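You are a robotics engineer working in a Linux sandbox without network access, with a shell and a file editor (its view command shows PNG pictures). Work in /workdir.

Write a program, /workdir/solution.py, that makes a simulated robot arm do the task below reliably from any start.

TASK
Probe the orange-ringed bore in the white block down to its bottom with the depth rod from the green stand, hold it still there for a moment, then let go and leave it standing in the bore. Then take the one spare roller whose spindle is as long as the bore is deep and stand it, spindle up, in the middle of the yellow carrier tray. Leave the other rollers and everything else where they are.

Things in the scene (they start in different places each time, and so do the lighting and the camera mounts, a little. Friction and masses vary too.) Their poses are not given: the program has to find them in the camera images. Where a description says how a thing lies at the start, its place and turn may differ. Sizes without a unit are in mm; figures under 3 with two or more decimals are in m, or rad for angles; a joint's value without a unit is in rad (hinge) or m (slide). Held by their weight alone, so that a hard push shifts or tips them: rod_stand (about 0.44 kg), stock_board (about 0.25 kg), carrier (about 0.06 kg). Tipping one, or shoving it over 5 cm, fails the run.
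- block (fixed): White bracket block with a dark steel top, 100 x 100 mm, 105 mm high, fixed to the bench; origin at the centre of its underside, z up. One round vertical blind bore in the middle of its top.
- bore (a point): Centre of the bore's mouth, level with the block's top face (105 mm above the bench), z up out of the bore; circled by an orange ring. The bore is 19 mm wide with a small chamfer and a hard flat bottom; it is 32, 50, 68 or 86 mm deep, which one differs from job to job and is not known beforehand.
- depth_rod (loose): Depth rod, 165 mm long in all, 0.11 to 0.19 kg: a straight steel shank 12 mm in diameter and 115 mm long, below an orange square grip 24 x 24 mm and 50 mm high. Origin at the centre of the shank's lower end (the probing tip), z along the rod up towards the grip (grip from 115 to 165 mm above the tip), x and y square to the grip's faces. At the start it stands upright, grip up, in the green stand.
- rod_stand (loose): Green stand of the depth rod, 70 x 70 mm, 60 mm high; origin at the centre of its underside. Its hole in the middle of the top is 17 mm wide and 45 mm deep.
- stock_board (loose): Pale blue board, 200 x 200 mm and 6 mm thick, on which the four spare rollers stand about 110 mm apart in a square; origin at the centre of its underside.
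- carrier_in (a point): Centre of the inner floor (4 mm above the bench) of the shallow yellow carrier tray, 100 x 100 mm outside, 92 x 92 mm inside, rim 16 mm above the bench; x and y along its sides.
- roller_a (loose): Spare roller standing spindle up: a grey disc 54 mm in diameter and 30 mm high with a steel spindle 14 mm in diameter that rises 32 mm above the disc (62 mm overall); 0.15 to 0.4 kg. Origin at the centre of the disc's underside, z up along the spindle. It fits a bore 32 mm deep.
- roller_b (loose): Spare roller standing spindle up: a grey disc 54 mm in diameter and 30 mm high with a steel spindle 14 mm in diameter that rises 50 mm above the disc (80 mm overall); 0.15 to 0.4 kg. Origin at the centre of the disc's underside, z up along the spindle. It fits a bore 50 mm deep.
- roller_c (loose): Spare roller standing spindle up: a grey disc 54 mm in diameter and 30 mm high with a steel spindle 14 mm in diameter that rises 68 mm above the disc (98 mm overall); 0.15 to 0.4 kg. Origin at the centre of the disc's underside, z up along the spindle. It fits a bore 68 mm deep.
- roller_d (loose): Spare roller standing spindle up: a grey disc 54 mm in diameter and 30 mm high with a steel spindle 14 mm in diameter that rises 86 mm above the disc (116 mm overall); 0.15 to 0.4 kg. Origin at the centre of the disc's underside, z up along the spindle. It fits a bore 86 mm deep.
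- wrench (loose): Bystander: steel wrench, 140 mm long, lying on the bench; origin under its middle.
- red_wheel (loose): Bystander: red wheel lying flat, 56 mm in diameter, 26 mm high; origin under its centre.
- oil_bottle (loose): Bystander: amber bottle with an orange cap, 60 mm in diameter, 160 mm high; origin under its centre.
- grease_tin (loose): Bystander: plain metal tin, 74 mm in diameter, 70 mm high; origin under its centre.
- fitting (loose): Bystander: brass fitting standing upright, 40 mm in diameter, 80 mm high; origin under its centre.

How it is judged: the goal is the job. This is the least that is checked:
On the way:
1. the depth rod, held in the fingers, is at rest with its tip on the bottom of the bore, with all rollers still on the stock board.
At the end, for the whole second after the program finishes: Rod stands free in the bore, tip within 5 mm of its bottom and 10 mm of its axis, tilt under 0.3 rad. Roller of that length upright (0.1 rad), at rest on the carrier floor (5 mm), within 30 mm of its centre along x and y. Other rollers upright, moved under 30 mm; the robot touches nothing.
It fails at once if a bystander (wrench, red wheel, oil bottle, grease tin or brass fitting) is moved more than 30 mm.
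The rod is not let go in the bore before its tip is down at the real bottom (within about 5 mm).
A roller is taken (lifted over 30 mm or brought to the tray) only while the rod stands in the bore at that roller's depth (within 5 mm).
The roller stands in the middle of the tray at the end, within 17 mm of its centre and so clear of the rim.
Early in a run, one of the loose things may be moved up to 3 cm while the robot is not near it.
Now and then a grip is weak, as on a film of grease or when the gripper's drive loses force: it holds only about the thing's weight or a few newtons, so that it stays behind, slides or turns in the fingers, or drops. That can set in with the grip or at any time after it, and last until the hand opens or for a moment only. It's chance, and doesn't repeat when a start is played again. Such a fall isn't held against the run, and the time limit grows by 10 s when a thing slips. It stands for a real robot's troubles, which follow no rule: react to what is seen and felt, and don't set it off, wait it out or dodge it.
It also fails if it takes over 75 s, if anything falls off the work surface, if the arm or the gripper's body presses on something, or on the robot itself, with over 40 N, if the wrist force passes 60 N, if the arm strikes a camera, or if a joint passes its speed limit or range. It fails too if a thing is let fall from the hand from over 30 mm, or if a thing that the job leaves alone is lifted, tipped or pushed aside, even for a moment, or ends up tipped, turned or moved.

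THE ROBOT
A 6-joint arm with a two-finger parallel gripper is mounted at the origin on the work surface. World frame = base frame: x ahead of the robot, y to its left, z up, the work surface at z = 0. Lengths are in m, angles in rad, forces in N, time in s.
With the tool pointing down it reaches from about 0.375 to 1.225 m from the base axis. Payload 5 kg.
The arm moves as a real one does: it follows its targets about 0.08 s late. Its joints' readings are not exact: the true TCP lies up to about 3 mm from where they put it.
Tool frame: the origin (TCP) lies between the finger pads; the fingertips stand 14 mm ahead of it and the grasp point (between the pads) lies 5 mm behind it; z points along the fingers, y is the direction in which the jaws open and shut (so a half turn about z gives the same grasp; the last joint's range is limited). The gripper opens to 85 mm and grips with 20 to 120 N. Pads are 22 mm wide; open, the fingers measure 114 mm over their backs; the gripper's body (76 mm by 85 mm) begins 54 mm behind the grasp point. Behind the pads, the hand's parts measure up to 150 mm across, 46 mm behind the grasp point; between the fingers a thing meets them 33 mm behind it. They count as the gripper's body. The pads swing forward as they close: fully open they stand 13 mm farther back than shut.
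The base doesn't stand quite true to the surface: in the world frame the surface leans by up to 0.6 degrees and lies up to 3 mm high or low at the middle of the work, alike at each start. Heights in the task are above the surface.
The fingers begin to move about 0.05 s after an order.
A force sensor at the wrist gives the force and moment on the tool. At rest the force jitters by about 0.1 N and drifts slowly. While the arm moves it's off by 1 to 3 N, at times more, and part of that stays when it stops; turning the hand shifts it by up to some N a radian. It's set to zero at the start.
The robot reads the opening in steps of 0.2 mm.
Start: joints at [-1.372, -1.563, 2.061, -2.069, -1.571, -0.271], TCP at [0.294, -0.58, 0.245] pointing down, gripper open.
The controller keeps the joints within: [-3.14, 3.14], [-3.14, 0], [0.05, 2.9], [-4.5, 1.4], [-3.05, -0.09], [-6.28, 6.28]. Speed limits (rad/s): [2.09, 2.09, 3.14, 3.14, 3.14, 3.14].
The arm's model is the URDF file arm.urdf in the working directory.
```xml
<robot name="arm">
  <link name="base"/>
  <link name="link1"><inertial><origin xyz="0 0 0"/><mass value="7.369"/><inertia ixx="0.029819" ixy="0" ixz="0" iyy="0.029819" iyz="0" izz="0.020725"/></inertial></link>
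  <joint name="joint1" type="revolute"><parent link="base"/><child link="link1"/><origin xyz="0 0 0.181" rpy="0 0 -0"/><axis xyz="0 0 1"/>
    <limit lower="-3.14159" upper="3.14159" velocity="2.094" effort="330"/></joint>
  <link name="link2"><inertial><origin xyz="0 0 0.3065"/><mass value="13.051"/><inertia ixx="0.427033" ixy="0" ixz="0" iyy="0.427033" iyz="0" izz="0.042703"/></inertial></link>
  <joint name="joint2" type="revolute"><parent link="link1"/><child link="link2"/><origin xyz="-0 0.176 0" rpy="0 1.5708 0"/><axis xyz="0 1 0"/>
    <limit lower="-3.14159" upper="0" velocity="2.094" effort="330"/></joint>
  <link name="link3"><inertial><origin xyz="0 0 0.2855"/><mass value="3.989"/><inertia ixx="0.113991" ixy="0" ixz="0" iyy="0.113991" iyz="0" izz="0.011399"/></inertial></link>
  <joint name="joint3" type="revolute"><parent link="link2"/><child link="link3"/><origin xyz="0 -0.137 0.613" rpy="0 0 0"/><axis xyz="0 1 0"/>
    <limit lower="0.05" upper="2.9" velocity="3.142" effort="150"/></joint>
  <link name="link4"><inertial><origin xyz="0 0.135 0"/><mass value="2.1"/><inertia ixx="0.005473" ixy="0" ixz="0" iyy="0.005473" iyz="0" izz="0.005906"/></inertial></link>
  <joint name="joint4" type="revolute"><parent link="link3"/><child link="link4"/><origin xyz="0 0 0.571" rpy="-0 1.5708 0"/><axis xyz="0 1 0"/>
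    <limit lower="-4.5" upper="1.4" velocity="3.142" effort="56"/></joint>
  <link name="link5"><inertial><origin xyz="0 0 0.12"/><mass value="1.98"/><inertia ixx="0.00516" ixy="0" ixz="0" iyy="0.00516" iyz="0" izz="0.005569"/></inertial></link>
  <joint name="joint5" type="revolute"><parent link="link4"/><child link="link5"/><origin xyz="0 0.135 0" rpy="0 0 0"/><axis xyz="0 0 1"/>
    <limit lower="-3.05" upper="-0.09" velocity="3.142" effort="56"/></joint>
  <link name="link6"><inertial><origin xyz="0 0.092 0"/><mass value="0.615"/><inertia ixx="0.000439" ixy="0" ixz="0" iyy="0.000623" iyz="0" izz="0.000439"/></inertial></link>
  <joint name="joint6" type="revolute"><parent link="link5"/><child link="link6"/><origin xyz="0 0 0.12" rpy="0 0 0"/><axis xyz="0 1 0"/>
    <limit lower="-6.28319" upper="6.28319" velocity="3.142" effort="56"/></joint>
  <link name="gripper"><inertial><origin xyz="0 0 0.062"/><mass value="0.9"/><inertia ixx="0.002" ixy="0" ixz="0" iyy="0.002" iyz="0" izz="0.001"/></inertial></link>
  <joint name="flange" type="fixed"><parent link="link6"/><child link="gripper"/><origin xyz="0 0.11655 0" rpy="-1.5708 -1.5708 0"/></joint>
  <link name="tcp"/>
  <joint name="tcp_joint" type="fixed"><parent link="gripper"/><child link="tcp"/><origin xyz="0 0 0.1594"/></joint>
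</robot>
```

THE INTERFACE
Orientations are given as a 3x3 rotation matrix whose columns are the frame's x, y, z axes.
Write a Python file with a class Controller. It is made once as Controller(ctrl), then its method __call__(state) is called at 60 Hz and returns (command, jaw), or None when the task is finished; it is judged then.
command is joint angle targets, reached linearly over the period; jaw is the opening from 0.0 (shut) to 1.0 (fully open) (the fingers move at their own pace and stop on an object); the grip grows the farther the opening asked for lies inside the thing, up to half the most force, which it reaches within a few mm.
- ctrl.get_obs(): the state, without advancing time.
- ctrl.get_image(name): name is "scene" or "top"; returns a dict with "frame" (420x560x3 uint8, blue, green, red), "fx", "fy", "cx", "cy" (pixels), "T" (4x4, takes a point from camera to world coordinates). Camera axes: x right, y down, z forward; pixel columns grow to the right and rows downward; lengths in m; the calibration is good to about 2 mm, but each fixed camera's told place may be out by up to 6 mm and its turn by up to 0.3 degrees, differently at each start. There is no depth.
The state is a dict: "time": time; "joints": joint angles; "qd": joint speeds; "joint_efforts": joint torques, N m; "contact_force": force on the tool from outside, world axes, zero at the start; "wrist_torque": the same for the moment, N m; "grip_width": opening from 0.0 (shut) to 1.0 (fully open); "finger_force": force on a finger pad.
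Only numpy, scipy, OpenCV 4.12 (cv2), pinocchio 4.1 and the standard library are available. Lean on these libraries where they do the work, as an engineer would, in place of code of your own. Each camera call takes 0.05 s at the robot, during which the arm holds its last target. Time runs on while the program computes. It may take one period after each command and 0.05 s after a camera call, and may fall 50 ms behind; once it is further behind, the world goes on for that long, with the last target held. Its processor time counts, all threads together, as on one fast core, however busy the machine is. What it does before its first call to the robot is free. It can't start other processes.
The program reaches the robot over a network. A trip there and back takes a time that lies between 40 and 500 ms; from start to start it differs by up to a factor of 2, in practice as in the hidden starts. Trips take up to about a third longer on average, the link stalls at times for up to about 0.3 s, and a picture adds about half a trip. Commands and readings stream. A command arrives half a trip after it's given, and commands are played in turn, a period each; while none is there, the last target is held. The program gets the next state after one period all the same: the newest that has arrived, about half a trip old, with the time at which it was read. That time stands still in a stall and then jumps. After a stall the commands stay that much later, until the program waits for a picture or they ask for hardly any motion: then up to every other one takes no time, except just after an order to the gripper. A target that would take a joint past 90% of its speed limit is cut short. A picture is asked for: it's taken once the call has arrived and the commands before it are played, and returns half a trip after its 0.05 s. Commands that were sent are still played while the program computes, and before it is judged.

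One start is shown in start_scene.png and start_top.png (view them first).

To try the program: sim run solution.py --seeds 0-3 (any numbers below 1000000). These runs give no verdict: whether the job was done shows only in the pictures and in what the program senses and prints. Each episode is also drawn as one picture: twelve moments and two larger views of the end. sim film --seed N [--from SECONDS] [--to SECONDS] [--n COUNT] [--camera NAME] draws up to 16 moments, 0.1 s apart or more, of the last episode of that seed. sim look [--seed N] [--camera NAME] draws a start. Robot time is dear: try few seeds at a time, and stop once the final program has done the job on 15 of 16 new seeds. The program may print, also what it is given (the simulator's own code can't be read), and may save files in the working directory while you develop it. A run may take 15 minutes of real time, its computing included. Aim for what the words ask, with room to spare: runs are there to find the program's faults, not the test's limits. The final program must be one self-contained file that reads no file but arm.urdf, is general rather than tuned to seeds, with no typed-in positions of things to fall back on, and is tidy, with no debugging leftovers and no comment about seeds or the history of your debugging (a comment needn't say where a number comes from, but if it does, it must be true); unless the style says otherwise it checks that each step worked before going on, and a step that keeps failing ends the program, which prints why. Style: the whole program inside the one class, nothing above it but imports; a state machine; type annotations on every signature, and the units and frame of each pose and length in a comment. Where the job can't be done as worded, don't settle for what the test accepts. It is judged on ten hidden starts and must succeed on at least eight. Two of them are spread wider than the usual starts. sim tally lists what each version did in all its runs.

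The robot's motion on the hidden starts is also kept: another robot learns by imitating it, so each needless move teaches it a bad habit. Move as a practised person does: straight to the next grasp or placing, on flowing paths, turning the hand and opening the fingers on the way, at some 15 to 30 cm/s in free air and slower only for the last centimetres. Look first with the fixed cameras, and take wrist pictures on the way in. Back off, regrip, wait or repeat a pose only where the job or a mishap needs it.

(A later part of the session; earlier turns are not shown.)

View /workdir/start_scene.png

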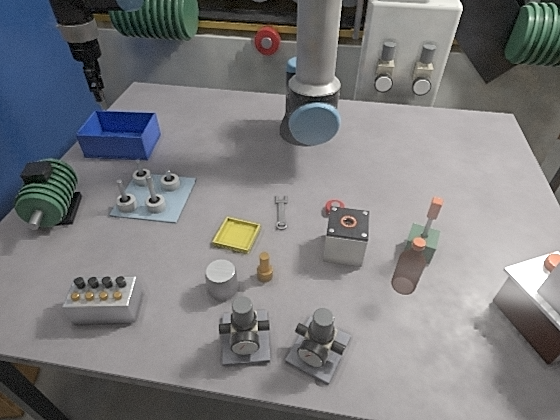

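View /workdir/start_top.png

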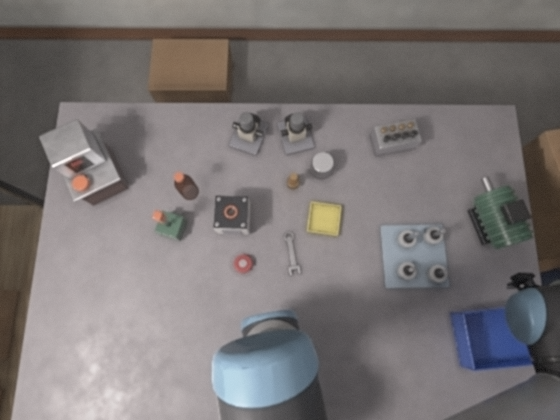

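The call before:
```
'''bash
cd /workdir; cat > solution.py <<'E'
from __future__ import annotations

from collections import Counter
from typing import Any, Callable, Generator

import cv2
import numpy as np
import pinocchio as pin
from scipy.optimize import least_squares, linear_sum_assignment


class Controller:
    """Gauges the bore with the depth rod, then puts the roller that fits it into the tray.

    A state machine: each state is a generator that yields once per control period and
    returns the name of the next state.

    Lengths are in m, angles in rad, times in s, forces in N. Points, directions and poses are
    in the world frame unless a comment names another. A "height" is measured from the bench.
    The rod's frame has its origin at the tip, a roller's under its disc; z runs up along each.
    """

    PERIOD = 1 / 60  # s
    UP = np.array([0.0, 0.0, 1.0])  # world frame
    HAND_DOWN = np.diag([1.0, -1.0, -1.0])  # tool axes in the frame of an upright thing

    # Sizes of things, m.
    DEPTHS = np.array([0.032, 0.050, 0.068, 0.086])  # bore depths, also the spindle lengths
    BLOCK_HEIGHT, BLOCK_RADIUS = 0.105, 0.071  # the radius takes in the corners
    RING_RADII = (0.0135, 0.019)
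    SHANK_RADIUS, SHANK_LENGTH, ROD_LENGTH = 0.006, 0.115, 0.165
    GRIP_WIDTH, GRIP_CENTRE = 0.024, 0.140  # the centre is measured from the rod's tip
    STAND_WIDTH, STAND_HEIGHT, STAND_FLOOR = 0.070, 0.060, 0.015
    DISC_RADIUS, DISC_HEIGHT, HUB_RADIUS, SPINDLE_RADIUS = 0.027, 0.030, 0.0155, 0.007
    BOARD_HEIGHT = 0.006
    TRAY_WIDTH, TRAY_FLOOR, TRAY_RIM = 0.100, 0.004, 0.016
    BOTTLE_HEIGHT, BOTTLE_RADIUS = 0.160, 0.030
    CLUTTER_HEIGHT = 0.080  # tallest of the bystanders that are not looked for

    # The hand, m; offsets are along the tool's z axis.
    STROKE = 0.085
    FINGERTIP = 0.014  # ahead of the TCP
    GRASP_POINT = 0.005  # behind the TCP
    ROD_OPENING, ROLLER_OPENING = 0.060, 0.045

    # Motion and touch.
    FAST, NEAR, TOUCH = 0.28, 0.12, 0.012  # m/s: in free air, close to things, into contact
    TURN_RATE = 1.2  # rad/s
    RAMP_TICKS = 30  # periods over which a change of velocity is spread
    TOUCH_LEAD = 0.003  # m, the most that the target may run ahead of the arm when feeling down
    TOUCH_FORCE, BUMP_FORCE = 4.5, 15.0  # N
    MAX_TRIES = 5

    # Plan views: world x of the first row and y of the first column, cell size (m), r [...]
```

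        mask = np.zeros(self.PLAN_SHAPE, np.float32)
        return cv2.circle(mask, (int(column), int(row)), round(radius / self.PLAN_CELL), 1.0, -1)

    def _peak(self, score: np.ndarray, z: float) -> tuple[np.ndarray, float]:
        """Best point (m, world frame, at level z) of a plan of scores, and its score."""
        cell = np.unravel_index(np.argmax(score), score.shape)
        return np.r_[self.PLAN_ORIGIN + np.array(cell) * self.PLAN_CELL, z], float(score[cell])

    def _agreement(self, scores: list[np.ndarray]) -> np.ndarray:
        """Joint score of both cameras' plans, allowing for the errors in their calibration."""
        spread = [cv2.dilate(score, self._annulus(0.0, 0.012)) + 0.1 for score in scores]
        return cv2.blur(spread[0] * spread[1], (3, 3))

    def _ring_score(self, view: View) -> np.ndarray:
        warm, grey = (self._plan(view, self.bore[2], tint) for tint in ("warm", "grey"))
        ring = cv2.erode(warm, self._annulus(0.0145, 0.0175)) + self._mean(warm, 0.013, 0.019)
        ring -= 2 * cv2.dilate(warm, self._annulus(0.033, 0.036))
        hole = self._mean(grey, 0.013, 0.019) - self._mean(grey, 0.0, 0.009)
        return np.clip(ring / 0.4, 0, 1) * np.clip(hole / 0.15, 0, 1)

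    def _rod_score(self, view: View) -> np.ndarray:
        grip = self._plan(view, self.STAND_FLOOR + self.GRIP_CENTRE, "orange")
        return self._mean(grip, 0.0, 0.014) * self._mean(self._plan(view, 0.045, "green"), 0.012, 0.035)

    def _tray_score(self, view: View) -> np.ndarray:
        return self._mean(self._plan(view, self.TRAY_RIM / 2, "yellow"), 0.0, 0.058)

    def _hub_score(self, view: View, z: float) -> np.ndarray:
        """Score for a dark hub in a pale disc whose top face is at world z (m)."""
        grey = self._plan(view, z, "grey")
        return np.clip(self._mean(grey, 0.018, 0.026) - self._mean(grey, 0.0, 0.015), 0, 1)

    def _box(self, pose: pin.SE3, low: tuple[float, ...], high: tuple[float, ...]) -> np.ndarray:
        """Corners (m, world frame) of a box between two corners (m, frame of pose)."""
        corners = np.array([[x, y, z] for z in (low[2], high[2])
                            for y in (low[1], high[1]) for x in (low[0], high[0])])
        return corners @ pose.rotation.T + pose.translation

    def _prism(self, pose: pin.SE3, width: float, bottom: float, top: float) -> np.ndarray:
        """Corners (m, world frame) of a square prism on the z axis of a pose; the top four last."""
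        return self._box(pose, (-width / 2, -width / 2, bottom), (width / 2, width / 2, top))

    def _cylinder(self, pose: pin.SE3, radius: float, *levels: float) -> np.ndarray:
        """Points (m, world frame) on circles at levels (m) on the z axis of a pose."""
        rim = 1.013 * radius * np.exp(2j * np.pi * np.arange(16) / 16)
        points = np.column_stack([np.tile(rim.real, len(levels)), np.tile(rim.imag, len(levels)),
                                  np.repeat(levels, 16)])
        return points @ pose.rotation.T + pose.translation

    def _upright(self, point: np.ndarray, yaw: float = 0.0) -> pin.SE3:
        """Pose at a point (m, world frame), turned by yaw about the vertical."""
        return pin.SE3(pin.exp3(yaw * self.UP), np.asarray(point, float))

    def _fingers(self, tool: pin.SE3) -> list[np.ndarray]:
        """The pads, their backs and the knuckles (m, world frame) at the measured opening."""
        half = self._width() / 2
        tip = self.FINGERTIP - 0.013 * (max(half - 0.005, 0.0) / 0.0375) ** 2
        parts = [((-0.011, 0.0, -0.038), (0.011, 0.007, 0.0)),
                 ((-0.008, 0.007, -0.040), (0.008, 0.0135, -0.008)),
                 ((-0.012, 0.0, -0.055), (0.012, 0.026, -0.040))]  # m, from a pad's inner front edge
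        return [self._box(tool, (low[0], side * (half + low[1]), tip + low[2]),
                          (high[0], side * (half + high[1]), tip + high[2]))
                for low, high in parts for side in (-1, 1)]

    def _roller_parts(self, top: np.ndarray) -> list[np.ndarray]:
        """Spindle foot, hub, top face and disc of a roller with its top face at a world point (m)."""
        pose = self._upright(top)
        return [self._cylinder(pose, self.SPINDLE_RADIUS, 0.0, self.DEPTHS[0]),
                self._cylinder(pose, self.HUB_RADIUS, 0.0), self._cylinder(pose, self.DISC_RADIUS, 0.0),
                self._cylinder(pose, self.DISC_RADIUS, -self.DISC_HEIGHT, 0.0)]

    def _fit(self, views: list[View], shape: Shape, guesses: list[np.ndarray], channels: np.ndarray,
             region: list[np.ndarray] | None = None, margin: int = 3,
             backdrop: View | None = None) -> tuple[np.ndarray, float]:
        """Fit a shape to pictures. The shape maps parameters to convex parts (m, world frame),
        nearest first, each drawn in the one colour that suits it best, over a plain ground or an
        earlier picture. Pixels within margin of the region count (by default, of the guesses).
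        Returns the parameters and the share of the pixels' variance that they explain."""
        bodies = region or [part for guess in guesses for part in shape(guess)]
        patches = []
        for view in views:
            mask = np.zeros(view.image.shape[:2], np.uint8)
            for body in bodies:
                cv2.fillConvexPoly(mask, cv2.convexHull(np.round(view.project(body)).astype(np.int32)), 1)
            mask = cv2.dilate(mask, cv2.getStructuringElement(cv2.MORPH_ELLIPSE, (2 * margin + 1,) * 2))
            pixels = cv2.findNonZero(mask)
            if pixels is None or len(pixels) < 20:
                return guesses[0], 0.0
            columns, rows = pixels[:, 0].T
            ground = np.ones((1, len(rows)))
            if backdrop is not None:
                ground = np.vstack([ground, backdrop.image[rows, columns].T])
            patches.append((view, pixels[:, 0].astype(float), view.image[rows, columns] @ channels, ground))

        def residuals(parameters: np.ndarray) -> np.ndarray:
            parts, errors = shape(parameters), []
            for view, pixels, colours, ground in patches:
                layers, bare = [], np.ones(len(pixels))
                for part in parts:
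                    layers.append(bare * view.cover(part, pixels))
                    bare = bare - layers[-1]
                basis = np.vstack([*layers, bare * ground])
                paint = np.linalg.solve(basis @ basis.T + 1e-3 * np.eye(len(basis)), basis @ colours)
                errors.append((basis.T @ paint - colours).ravel())
            return np.concatenate(errors)

        start = guesses[int(np.argmin([np.sum(residuals(guess) ** 2) for guess in guesses]))]
        result = least_squares(residuals, start, x_scale="jac", ftol=1e-3, max_nfev=10)
        variance = sum(np.sum((colours - colours.mean(0)) ** 2) for _, _, colours, _ in patches)
        return result.x, 1 - 2 * result.cost / (variance + 1e-9)

    # ------------------------------------------------------------------ vision: things

    def _fit_ring(self, view: View, near: np.ndarray) -> np.ndarray:
        """Centre of the ring (m, world frame) at the level of a point near it."""
        def shape(xy: np.ndarray) -> list[np.ndarray]:
            return [self._cylinder(self._upright([*xy, near[2]]), radius, 0.0) for radius in self.RING_RADII]

        return np.r_[self._fit([view], shape, [near[:2]], self.CHROMA)[0], near[2]]

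    def _fit_stand(self, view: View, near: np.ndarray) -> tuple[np.ndarray, float, float]:
        """Base point (m, world frame), yaw and fit quality of the stand with the rod in it."""
        def shape(place: np.ndarray) -> list[np.ndarray]:
            pose = self._upright([*place[:2], near[2]], place[2])
            grip = self._prism(pose, self.GRIP_WIDTH, self.STAND_FLOOR + self.SHANK_LENGTH,
                               self.STAND_FLOOR + self.ROD_LENGTH)
            stand = self._prism(pose, self.STAND_WIDTH, 0.0, self.STAND_HEIGHT)
            return [grip[4:], grip, stand[4:], stand]

        guesses = [np.r_[near[:2], yaw] for yaw in np.arange(6) * np.pi / 12]
        place, quality = self._fit([view], shape, guesses, self.CHROMA)
        return np.r_[place[:2], near[2]], place[2], quality

    def _fit_tray(self, view: View, near: np.ndarray) -> tuple[np.ndarray, float]:
        """Centre of the tray's floor (m, world frame) and the fit's quality."""
        def shape(place: np.ndarray) -> list[np.ndarray]:
            pose = self._upright([*place[:2], near[2] - self.TRAY_FLOOR], place[2])
            return [self._prism(pose, self.TRAY_WIDTH, 0.0, self.TRAY_RIM)]

        guesses = [np.r_[near[:2], yaw] for yaw in np.arange(4) * np.pi / 8]
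        place, quality = self._fit([view], shape, guesses, self.CHROMA)
        return np.r_[place[:2], near[2]], quality

    def _fit_roller(self, view: View, near: np.ndarray) -> tuple[np.ndarray, float]:
        """Centre of a disc's top face (m, world frame) and the fit's quality."""
        def shape(xy: np.ndarray) -> list[np.ndarray]:
            return self._roller_parts(np.r_[xy, near[2]])

        face = [self._cylinder(self._upright(near), self.DISC_RADIUS, 0.0)]
        xy, quality = self._fit([view], shape, [near[:2]], self.COLOURS, face, margin=1)
        return np.r_[xy, near[2]], quality

    def _fit_grip(self, view: View, rod: pin.SE3, slides: np.ndarray) -> tuple[np.ndarray, float]:
        """Offset (m, world axes) of the orange grip from where a rod pose puts it, across the line
        of sight and along the rod, searched over slides (m); and the fit's quality."""
        axis = rod.rotation[:, 2]
        across = np.cross(axis, view.eye - rod.translation)
        directions = np.array([across / np.linalg.norm(across), axis])

        def shape(offset: np.ndarray) -> list[np.ndarray]:
            grip = self._prism(rod, self.GRIP_WIDTH, self.SHANK_LENGTH, self.ROD_LENGTH) + offset @ directions
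            return [grip[4:], grip]

        offset, quality = self._fit([view], shape, [np.array([0.0, slide]) for slide in slides], self.CHROMA)
        return offset @ directions, quality

    def _find_things(self, scene: View, top: View) -> bool:
        """Locate the bore, the rod, the tray, the rollers and the bottle; False if one is missing."""
        views, disc_level = (scene, top), self.BOARD_HEIGHT + self.DISC_HEIGHT
        self.bore[2] = self.BLOCK_HEIGHT
        for shift in self.shifts.values():
            shift[:] = 0.0
        hubs = [self._hub_score(view, disc_level) * self._mean(self._plan(view, 0.015, "blue"), 0.035, 0.05)
                for view in views]
        searches = [([self._ring_score(view) for view in views], self.BLOCK_HEIGHT, 1),
                    ([self._rod_score(view) for view in views], 0.0, 1),
                    ([self._tray_score(view) for view in views], self.TRAY_FLOOR, 1),
                    (hubs, disc_level, 4)]
        sightings = []  # per thing, its rough place in each camera (m, world frame)
        for scores, z, count in searches:
            joint = self._agreement(scores)
            for _ in range(count):
                point, strength = self._peak(joint, z)
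                if strength < 0.06:
                    return False
                sightings.append([self._peak(score * self._around(point, 0.022), z)[0] for score in scores])
                joint *= 1 - self._around(point, 0.055)
        rings = [self._fit_ring(view, near) for view, near in zip(views, sightings[0])]
        stands = [self._fit_stand(view, near) for view, near in zip(views, sightings[1])]
        discrepancy = (rings[1] - rings[0] + stands[1][0] - stands[0][0]) / 2
        self.bore, self.stand = rings[0], stands[0][0]
        self.tray = sightings[2][1] - discrepancy
        self.rollers = np.array([self._fit_roller(scene, near)[0] for near, _ in sightings[3:]])
        self._vote_on_spindles(scene)
        self._move_camera(discrepancy / 2)
        self.shifts["top"] -= discrepancy / 2
        yaw = max(stands, key=self._quality)[1]
        self.rod = self._upright(self.stand + self.STAND_FLOOR * self.UP, yaw)
        caps = [self._mean(self._plan(view, self.BOTTLE_HEIGHT - 0.008, "orange"), 0.0, 0.014)
                * self._mean(self._plan(view, 0.09, "warm"), 0.0, 0.022) for view in views]
        self.bottle = self._peak(self._agreement(caps) * (1 - self._around(self.stand, 0.05))
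                                 * self._around((self.stand + self.bore) / 2, 0.3), self.BOTTLE_HEIGHT)[0]
        return True

    def _quality(self, fit: tuple[np.ndarray, float, float]) -> float:
        return fit[2]

    def _move_camera(self, step: np.ndarray) -> None:
        """Correct the scene camera's place by step (m, world frame); what it has seen moves along."""
        view = self.empty["scene"]
        points = [self.bore, self.stand, self.tray, *self.rollers]
        pixels = [view.project(point) for point in points]
        self.shifts["scene"] += step
        for point, pixel in zip(points, pixels):
            point[:] = view.locate(pixel, point[2])

    def _set_bore_level(self, z: float) -> None:
        """Move the mouth along the camera's line of sight to the world z (m) at which it was felt."""
        view = self.empty["scene"]
        self.bore = view.locate(view.project(self.bore), z)

    def _calibrate(self, view: View) -> None:
        """Correct the scene camera so that it sees the open fingers where the joints put them."""
        tool = self._measured_pose()
        fingers = self._fingers(tool)
        sight = view.ray(view.project(tool.translation))
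        across = np.cross(sight, self.UP) / np.hypot(*sight[:2])
        directions = np.array([across, np.cross(across, sight)])

        def shape(offset: np.ndarray) -> list[np.ndarray]:
            return [part + offset @ directions for part in fingers]

        def darkness(offset: np.ndarray) -> float:
            inside = np.array([0.7 * part + 0.3 * part.mean(0) for part in shape(offset)[:4]])
            beyond = inside[:2, 4:] + 0.012 * tool.rotation[:, 2]
            return float(view.sample(beyond).mean() - 2 * view.sample(inside).mean())

        steps = np.arange(-0.012, 0.013, 0.003)
        rough = max((np.array([a, b]) for a in steps for b in steps), key=darkness)
        ends = [np.vstack([pad[4:], (pad[:4] + pad[4:]) / 2]) for pad in shape(rough)[:2]]
        offset, quality = self._fit([view], shape, [rough], self.COLOURS, ends, 5, self.empty["scene"])
        if quality > 0.6 and np.linalg.norm(offset) < 0.018:
            self._move_camera(-offset @ directions)
        else:
            print("The fingers were not seen clearly; keeping the camera's last calibration.")

    def _refind_standing_rod(self, view: View) -> bool:
        """Update the stand, which may have been moved, and the rod, which may lean in it."""
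        near, strength = self._peak(self._rod_score(view) * self._around(self.stand, 0.05), self.stand[2])
        stand, yaw, quality = self._fit_stand(view, near)
        if strength < 0.15 or quality < 0.6:
            return False
        moved = np.linalg.norm(stand - self.stand) > 0.004
        rotation = pin.exp3(yaw * self.UP) if moved else self._level(self.rod.rotation @ self.HAND_DOWN)
        self.stand = stand
        rod = pin.SE3(rotation, stand + self.STAND_FLOOR * self.UP)
        offset, quality = self._fit_grip(view, rod, np.array([-0.006, 0.0, 0.006]))
        grip = rod.act(self.GRIP_CENTRE * self.UP)
        lean = view.locate(view.project(grip + offset), grip[2]) - grip
        if np.linalg.norm(lean) > 0.004:
            rod.rotation = pin.exp3(np.cross(self.UP, lean) / self.GRIP_CENTRE) @ rotation
        turn = (self.target * self.held).rotation.T @ rod.rotation
        quarters = np.round(np.arctan2(turn[1, 0], turn[0, 0]) / (np.pi / 2))
        self.rod = rod * self._upright(np.zeros(3), -quarters * np.pi / 2)
        return quality > 0.5

    def _measure_held_rod(self, view: View) -> bool:
        """Update the rod's pose in the hand from its grip and its tip; False if it is not seen."""
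        tool = self._measured_pose()
        rod = tool * self.held
        offset, quality = self._fit_grip(view, rod, np.arange(-0.040, 0.009, 0.008))
        if quality < 0.5:
            return False
        slide = offset @ rod.rotation[:, 2]
        slide = slide * rod.rotation[:, 2] if abs(slide) > 0.004 else np.zeros(3)
        self._move_camera(slide - offset)  # a small offset is the camera's error, not a slip
        grip = rod.act(self.GRIP_CENTRE * self.UP) + slide

        def swung(angles: np.ndarray) -> pin.SE3:
            rotation = rod.rotation @ pin.exp3(np.r_[angles, 0.0])
            return pin.SE3(rotation, grip - self.GRIP_CENTRE * rotation[:, 2])

        def shape(angles: np.ndarray) -> list[np.ndarray]:
            return [self._cylinder(swung(angles), self.SHANK_RADIUS, *levels)
                    for levels in ((0.0, 0.025), (0.0, self.SHANK_LENGTH))]

        guesses = [np.array([0.0, swing]) for swing in np.arange(-0.15, 0.16, 0.05)]
        end = [self._cylinder(swung(np.zeros(2)), self.SHANK_RADIUS, -0.018, 0.060)]
        angles, _ = self._fit([view], shape, guesses, self.COLOURS, end, 4, self.empty["scene"])
        seen = swung(angles)
        if np.linalg.norm(angles) < 0.03:
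            seen.rotation = rod.rotation
        self.held = tool.inverse() * seen
        return True

    def _rod_stands(self, view: View) -> bool:
        """Whether the rod's grip is seen where it can be if the rod stands on the bore's bottom."""
        z = self.bore[2] - self.depth + self.GRIP_CENTRE
        score = self._mean(self._plan(view, z, "orange"), 0.0, 0.014)
        return self._peak(score * self._around(self.bore, 0.04), z)[1] > 0.4

    def _find_loose_rod(self, scene: View, top: View) -> bool:
        """Find a fallen rod, however it lies, near where it was last held."""
        views = [scene, top]
        ring = self._peak(self._ring_score(self.empty["top"]) * self._around(self.bore, 0.025), self.bore[2])[0]
        self.shifts["top"] += self.bore - self._fit_ring(self.empty["top"], ring)
        others = (1 - self._around(self.bottle, 0.04)) * self._around(self.rod.translation, 0.3)
        best, grip = 0.0, np.zeros(3)
        for z in np.arange(0.012, 0.25, 0.012):
            seen = [self._plan(view, z, "orange") for view in views]
            if abs(z - self.STAND_FLOOR - self.GRIP_CENTRE) > 0.02:
                seen = [np.maximum(now - self._plan(self.empty[name], z, "orange"), 0)
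                        for now, name in zip(seen, self.shifts)]
            means = [self._mean(plan, 0.0, 0.02) for plan in seen]
            point, strength = self._peak((means[0] + 0.1 * (z < 0.02)) * means[1] * others, z)
            if strength > best:
                best, grip = strength, point
        if best < 0.03:
            return False
        return False

    def _vote_on_spindles(self, view: View) -> None:
        """Add the evidence of a picture on how far up each spindle stands out from its surroundings."""
        heights = np.arange(0.034, 0.096, 0.002)  # m above the disc
        offsets = np.array([-0.012, 0.012, -0.0045, -0.0015, 0.0015, 0.0045])  # m: both sides, then inside
        for index, top in enumerate(self.rollers):
            sight = view.ray(view.project(top))
            across = np.cross(sight, self.UP) / np.hypot(*sight[:2])
            axis = top + heights[:, None] * self.UP
            strip = cv2.blur(view.sample(axis[:, None] + offsets[:, None] * across), (1, 3))
            contrast = np.linalg.norm(strip[:, 2:, None] - strip[:, None, :2], axis=3).min(2).mean(1)
            evidence = np.clip((contrast - 0.09) / 0.05, -1.0, 1.0)
            pixels = view.project(axis)
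            for other in np.delete(self.rollers, index, axis=0):
                if np.linalg.norm(other - view.eye) > np.linalg.norm(top - view.eye):
                    hub = self._cylinder(self._upright(other), self.HUB_RADIUS, 0.0, self.DEPTHS[0])
                    evidence *= 1 - view.cover(hub, pixels) * (evidence > 0)
            end_face = self.SPINDLE_RADIUS * -sight[2] / np.hypot(*sight[:2])
            self.spindle_votes[index] += [evidence[heights < length + end_face].sum() for length in self.DEPTHS]
        self.spindles = self.DEPTHS[linear_sum_assignment(self.spindle_votes, maximize=True)[1]]

    def _recheck_stock(self, view: View) -> None:
        """Look at the rollers and the tray again, since one of them may have been moved."""
        if all([self._refind_roller(view, index, 0.04) for index in range(4)]):
            self._vote_on_spindles(view)
        self._refind_tray(view)

    def _refind_tray(self, view: View) -> None:
        near, strength = self._peak(self._tray_score(view) * self._around(self.tray, 0.05), self.tray[2])
        tray, quality = self._fit_tray(view, near)
        if strength > 0.3 and quality > 0.6:
            self.tray = tray

    def _refind_roller(self, view: View, index: int, radius: float) -> bool:
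        """Update a roller that stands within radius (m) of its last known place."""
        last = self.rollers[index]
        score = self._hub_score(view, last[2]) * self._around(last, radius)
        if radius > 0.05:
            for other in [*np.delete(self.rollers, index, axis=0), view.locate(view.project(self.bore), last[2])]:
                score *= 1 - self._around(other, 0.04)
        near, strength = self._peak(score, last[2])
        top, quality = self._fit_roller(view, near)
        if strength < 0.2 or quality < 0.5:
            return False
        self.rollers[index] = top
        return True

    def _measure_held_roller(self, view: View) -> None:
        """Update how far the roller has slid down in the fingers."""
        tool = self._measured_pose()
        fingers, top = self._fingers(tool)[:2], (tool * self.held).act(self.DISC_HEIGHT * self.UP)

        def shape(slide: np.ndarray) -> list[np.ndarray]:
            return fingers + self._roller_parts(top - slide[0] * self.UP)

        guesses = [np.array([slide]) for slide in np.arange(0.0, 0.041, 0.005)]
        region = [self._cylinder(self._upright(top), self.DISC_RADIUS, -0.050, -0.005)]
        slide, quality = self._fit([view], shape, guesses, self.COLOURS, region, 1, self.empty["scene"])
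        if quality > 0.5 and slide[0] > 0.003:
            self.held = tool.inverse() * self._raised(tool * self.held, -slide[0])
E
cat > dev/t3.py <<'E'
import sys,pickle,glob,time; sys.path.insert(0,'.')
import numpy as np,cv2
from solution import Controller
np.set_printoptions(precision=3,suppress=True,linewidth=200)
L=pickle.load(open('data/looks.pkl','rb'))
for i,f in enumerate(sorted(glob.glob('data/cap_*'))): L[i]=pickle.load(open(f,'rb'))
class Fake:
    def get_image(s,n): return s.d[n]
    def get_obs(s): return {}
crops=[]
import itertools
for s,d in L.items():
    k=Fake();k.d=d;c=Controller(k); t=time.process_time()
    fits=[];o=c._fit
    def spy(*a,**kw):
        r=o(*a,**kw);fits.append(r);return r
    c._fit=spy
    c.empty={n:c._look(n) for n in c.shifts}; ok=c._find_things(*c.empty.values()); t=time.process_time()-t
    sc=sorted(sum(c.spindle_votes[i,p[i]] for i in range(4)) for p in itertools.permutations(range(4)))
    t0=c.tray.copy(); v=c.empty['scene']; c._refind_tray(v)
    dy=(fits[2][0][2]-fits[3][0][2]+np.pi/4)%(np.pi/2)-np.pi/4
    print(s,ok,f'{t:.2f}s q',np.array([f[1] for f in fits]).round(2),f'dyaw {dy:.2f} margin {sc[-1]-sc[-2]:.1f} tray {np.linalg.norm(t0-c.tray)*1e3:.0f}',c.bottle[:2])
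    uv=np.round(v.project(c.rollers.mean(0)+[0,0,.03])); im=cv2.resize(cv2.getRectSubPix(d['scene']['frame'],(81,81),tuple(uv)),None,fx=3,fy=3,interpolation=cv2.INTER_CUBIC)
    for r,l in zip(c.rollers,c.spindles):
        for p in (r,r+[0,0,l]): cv2.circle(im,tuple(np.round((v.project(p)-uv+40.5)*3-.5).astype(int)),1,(0,0,255),-1)
    cv2.putText(im,str(s),(3,15),0,.5,(0,255,255)); crops.append(im)
cv2.imwrite('pics/t.png',np.vstack([np.hstack(crops[i:i+8]) for i in range(0,64,8)]))
E
python3 dev/t3.py
```

View /workdir/pics/t.png

```text
100 True 0.40s q [0.75 0.88 0.84 0.96 0.94 0.89 0.9  0.84 0.91] dyaw 0.45 margin 1.2 tray 4 [0.71  0.282]
101 True 0.36s q [0.71 0.87 0.67 0.97 0.74 0.8  0.72 0.4  0.81] dyaw -0.33 margin 8.1 tray 13 [0.641 0.294]
102 True 0.29s q [0.73 0.88 0.48 0.96 0.9  0.89 0.9  0.86 0.92] dyaw 0.24 margin 5.6 tray 6 [0.647 0.387]
103 True 0.31s q [0.77 0.84 0.94 0.95 0.9  0.89 0.61 0.87 0.93] dyaw 0.03 margin 6.8 tray 8 [0.677 0.291]
104 True 0.32s q [0.73 0.87 0.81 0.95 0.91 0.9  0.93 0.92 0.77] dyaw 0.04 margin 2.7 tray 11 [0.659 0.321]
105 True 0.33s q [0.74 0.89 0.92 0.97 0.94 0.9  0.91 0.92 0.93] dyaw -0.16 margin 0.3 tray 8 [0.65  0.324]
106 True 0.34s q [0.72 0.89 0.92 0.92 0.87 0.9  0.88 0.89 0.84] dyaw -0.43 margin 5.6 tray 7 [0.638 0.384]
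107 True 0.31s q [0.76 0.88 0.85 0.97 0.84 0.84 0.83 0.88 0.91] dyaw -0.21 margin 0.9 tray 4 [0.68 0.3 ]
108 True 0.34s q [0.72 0.89 0.8  0.97 0.93 0.91 0.92 0.91 0.92] dyaw -0.19 margin 2.7 tray 3 [0.674 0.3  ]
109 True 0.30s q [0.69 0.85 0.81 0.96 0.9  0.8  0.83 0.75 0.91] dyaw -0.02 margin 6.5 tray 6 [0.614 0.318]
110 True 0.32s q [0.71 0.87 0.92 0.96 0.87 0.86 0.91 0.9  0.92] dyaw 0.05 margin 1.8 tray 6 [0.686 0.357]
111 True 0.33s q [0.72 0.87 0.93 0.96 0.79 0.89 0.86 0.82 0.75] dyaw -0.04 margin 2.5 tray 6 [0.641 0.282]
112 True 0.33s q [0.72 0.87 0.62 0.96 0.96 0.96 0.79 0.93 0.94] dyaw -0.12 margin 8.2 tray 3 [0.653 0.3  ]
113 True 0.33s q [0.79 0.86 0.93 0.96 0.9  0.84 0.89 0.92 0.91] dyaw 0.11 margin 14.0 tray 4 [0.689 0.258]
114 True 0.33s q [0.7  0.86 0.38 0.96 0.9  0.87 0.88 0.89 0.92] dyaw 0.65 margin 5.4 tray 4 [0.707 0.312]
115 True 0.34s q [0.75 0.88 0.93 0.97 0.95 0.92 0.94 0.92 0.94] dyaw -0.15 margin 16.5 tray 3 [0.707 0.297]
116 True 0.27s q [0.69 0.87 0.52 0.97 0.9  0.87 0.92 0.9  0.91] dyaw -0.45 margin 7.4 tray 1 [0.647 0.315]
117 True 0.22s q [0.71 0.86 0.92 0.96 0.88 0.85 0.89 0.87 0.9 ] dyaw 0.13 margin 5.1 tray 2 [0.659 0.291]
118 True 0.23s q [0.75 0.87 0.76 0.97 0.89 0.83 0.85 0.86 0.88] dyaw -0.27 margin 8.1 tray 3 [0.674 0.3  ]
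119 True 0.24s q [0.73 0.87 0.94 0.96 0.91 0.93 0.86 0.88 0.94] dyaw 0.07 margin 10.0 tray 6 [0.686 0.324]
120 True 0.26s q [0.7  0.85 0.92 0.96 0.85 0.89 0.56 0.9  0.92] dyaw 0.30 margin 5.2 tray 6 [0.641 0.288]
121 True 0.26s q [0.72 0.89 0.94 0.96 0.92 0.96 0.94 0.94 0.93] dyaw 0.23 margin 17.6 tray 5 [0.647 0.303]
122 True 0.24s q [0.73 0.92 0.94 0.97 0.94 0.94 0.93 0.91 0.94] dyaw 0.14 margin 16.0 tray 7 [0.722 0.321]
123 True 0.25s q [0.74 0.91 0.91 0.97 0.94 0.93 0.92 0.93 0.87] dyaw -0.50 margin 13.9 tray 3 [0.686 0.318]
124 True 0.24s q [0.72 0.86 0.94 0.96 0.9  0.93 0.92 0.81 0.92] dyaw 0.03 margin 1.3 tray 2 [0.701 0.276]
125 True 0.26s q [0.75 0.88 0.86 0.96 0.83 0.87 0.85 0.87 0.91] dyaw 0.33 margin 2.3 tray 3 [0.698 0.312]
126 True 0.22s q [0.68 0.88 0.49 0.96 0.94 0.95 0.91 0.87 0.94] dyaw -0.56 margin 0.6 tray 10 [0.686 0.258]
127 True 0.23s q [0.74 0.88 0.93 0.96 0.9  0.94 0.92 0.92 0.91] dyaw -0.20 margin 5.5 tray 6 [0.674 0.342]
128 True 0.23s q [0.76 0.87 0.69 0.97 0.92 0.76 0.72 0.77 0.89] dyaw -0.22 margin 3.6 tray 2 [0.677 0.309]
129 True 0.31s q [0.74 0.86 0.93 0.96 0.79 0.62 0.85 0.84 0.9 ] dyaw -0.06 margin 7.2 tray 10 [0.65  0.294]
130 True 0.28s q [0.74 0.88 0.67 0.96 0.88 0.86 0.77 0.87 0.87] dyaw -0.12 margin 3.2 tray 6 [0.68 0.33]
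131 True 0.25s q [0.76 0.86 0.92 0.96 0.82 0.81 0.81 0.54 0.78] dyaw 0.09 margin 2.4 tray 5 [0.683 0.294]
132 True 0.34s q [0.71 0.88 0.94 0.94 0.92 0.91 0.9  0.87 0.92] dyaw 0.09 margin 10.1 tray 4 [0.698 0.339]
133 True 0.35s q [0.7  0.87 0.44 0.97 0.82 0.9  0.84 0.84 0.9 ] dyaw -0.37 margin 1.3 tray 7 [0.677 0.294]
134 True 0.35s q [0.72 0.88 0.93 0.96 0.9  0.9  0.86 0.91 0.92] dyaw 0.16 margin 9.6 tray 3 [0.704 0.345]
135 True 0.34s q [0.73 0.87 0.85 0.97 0.89 0.89 0.87 0.5  0.83] dyaw -0.23 margin 0.2 tray 5 [0.662 0.336]
136 True 0.34s q [0.79 0.86 0.94 0.96 0.92 0.85 0.89 0.87 0.92] dyaw 0.16 margin 12.1 tray 2 [0.668 0.3  ]
137 True 0.36s q [0.71 0.9  0.94 0.97 0.92 0.95 0.91 0.89 0.94] dyaw -0.15 margin 3.9 tray 1 [0.698 0.285]
138 True 0.33s q [0.72 0.88 0.92 0.97 0.92 0.87 0.9  0.87 0.93] dyaw 0.18 margin 2.2 tray 4 [0.704 0.33 ]
139 True 0.35s q [0.68 0.87 0.86 0.97 0.95 0.91 0.91 0.93 0.94] dyaw -0.07 margin 13.5 tray 1 [0.71  0.285]
140 True 0.36s q [0.73 0.91 0.56 0.97 0.95 0.92 0.93 0.95 0.93] dyaw -0.30 margin 15.4 tray 4 [0.635 0.345]
141 True 0.37s q [0.68 0.86 0.4  0.97 0.89 0.87 0.88 0.88 0.91] dyaw -0.66 margin 0.6 tray 6 [0.707 0.318]
142 True 0.36s q [0.75 0.87 0.94 0.96 0.89 0.9  0.88 0.67 0.89] dyaw -0.10 margin 7.6 tray 3 [0.71  0.294]
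143 True 0.36s q [0.71 0.86 0.93 0.96 0.92 0.88 0.9  0.9  0.92] dyaw -0.01 margin 11.6 tray 5 [0.671 0.303]
144 True 0.36s q [0.72 0.84 0.66 0.97 0.94 0.86 0.91 0.91 0.92] dyaw -0.68 margin 7.0 tray 1 [0.689 0.33 ]
145 True 0.37s q [0.75 0.87 0.94 0.96 0.9  0.88 0.9  0.93 0.92] dyaw -0.17 margin 2.7 tray 4 [0.677 0.276]
146 True 0.36s q [0.74 0.88 0.51 0.97 0.92 0.9  0.93 0.89 0.94] dyaw -0.08 margin 0.4 tray 2 [0.668 0.297]
147 True 0.36s q [0.74 0.87 0.55 0.96 0.89 0.9  0.85 0.64 0.92] dyaw -0.07 margin 3.3 tray 3 [0.71  0.339]
148 True 0.37s q [0.72 0.87 0.59 0.96 0.9  0.83 0.88 0.9  0.93] dyaw -0.19 margin 4.0 tray 7 [0.647 0.294]
149 True 0.35s q [0.71 0.87 0.87 0.96 0.91 0.86 0.89 0.85 0.93] dyaw 0.00 margin 2.7 tray 2 [0.644 0.246]
150 True 0.23s q [0.84 0.85 0.94 0.95 0.86 0.86 0.88 0.9  0.9 ] dyaw 0.02 margin 5.6 tray 4 [0.626 0.27 ]
151 True 0.23s q [0.73 0.88 0.92 0.97 0.85 0.87 0.58 0.58 0.91] dyaw -0.11 margin 0.1 tray 1 [0.695 0.285]
152 True 0.24s q [0.71 0.86 0.78 0.97 0.93 0.88 0.87 0.7  0.94] dyaw -0.01 margin 0.3 tray 0 [0.674 0.261]
153 True 0.26s q [0.75 0.89 0.94 0.97 0.88 0.84 0.89 0.89 0.95] dyaw -0.22 margin 0.3 tray 8 [0.695 0.318]
154 True 0.23s q [0.73 0.87 0.94 0.96 0.78 0.78 0.88 0.88 0.9 ] dyaw 0.14 margin 0.6 tray 3 [0.677 0.273]
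155 True 0.21s q [0.66 0.86 0.94 0.97 0.89 0.92 0.91 0.85 0.94] dyaw 0.20 margin 11.2 tray 5 [0.665 0.315]
156 True 0.22s q [0.68 0.87 0.58 0.96 0.9  0.89 0.85 0.56 0.92] dyaw -0.07 margin 2.5 tray 6 [0.698 0.291]
157 True 0.21s q [0.7  0.86 0.36 0.96 0.9  0.84 0.87 0.86 0.89] dyaw -0.14 margin 3.1 tray 5 [0.638 0.351]
158 True 0.21s q [0.7  0.87 0.81 0.97 0.88 0.84 0.89 0.91 0.85] dyaw -0.12 margin 6.9 tray 7 [0.704 0.276]
159 True 0.22s q [0.73 0.87 0.93 0.96 0.88 0.82 0.89 0.87 0.9 ] dyaw 0.23 margin 10.1 tray 10 [0.782 0.267]
0 True 0.22s q [0.7  0.88 0.91 0.97 0.9  0.91 0.89 0.89 0.93] dyaw -0.58 margin 14.9 tray 1 [0.653 0.276]
1 True 0.21s q [0.7  0.87 0.93 0.96 0.82 0.87 0.85 0.89 0.89] dyaw 0.01 margin 4.4 tray 7 [0.692 0.255]
2 True 0.22s q [0.77 0.87 0.79 0.97 0.9  0.91 0.91 0.9  0.92] dyaw -0.14 margin 14.8 tray 5 [0.686 0.288]
3 True 0.24s q [0.75 0.87 0.94 0.97 0.87 0.9  0.9  0.74 0.9 ] dyaw -0.09 margin 3.4 tray 5 [0.68  0.294]
```

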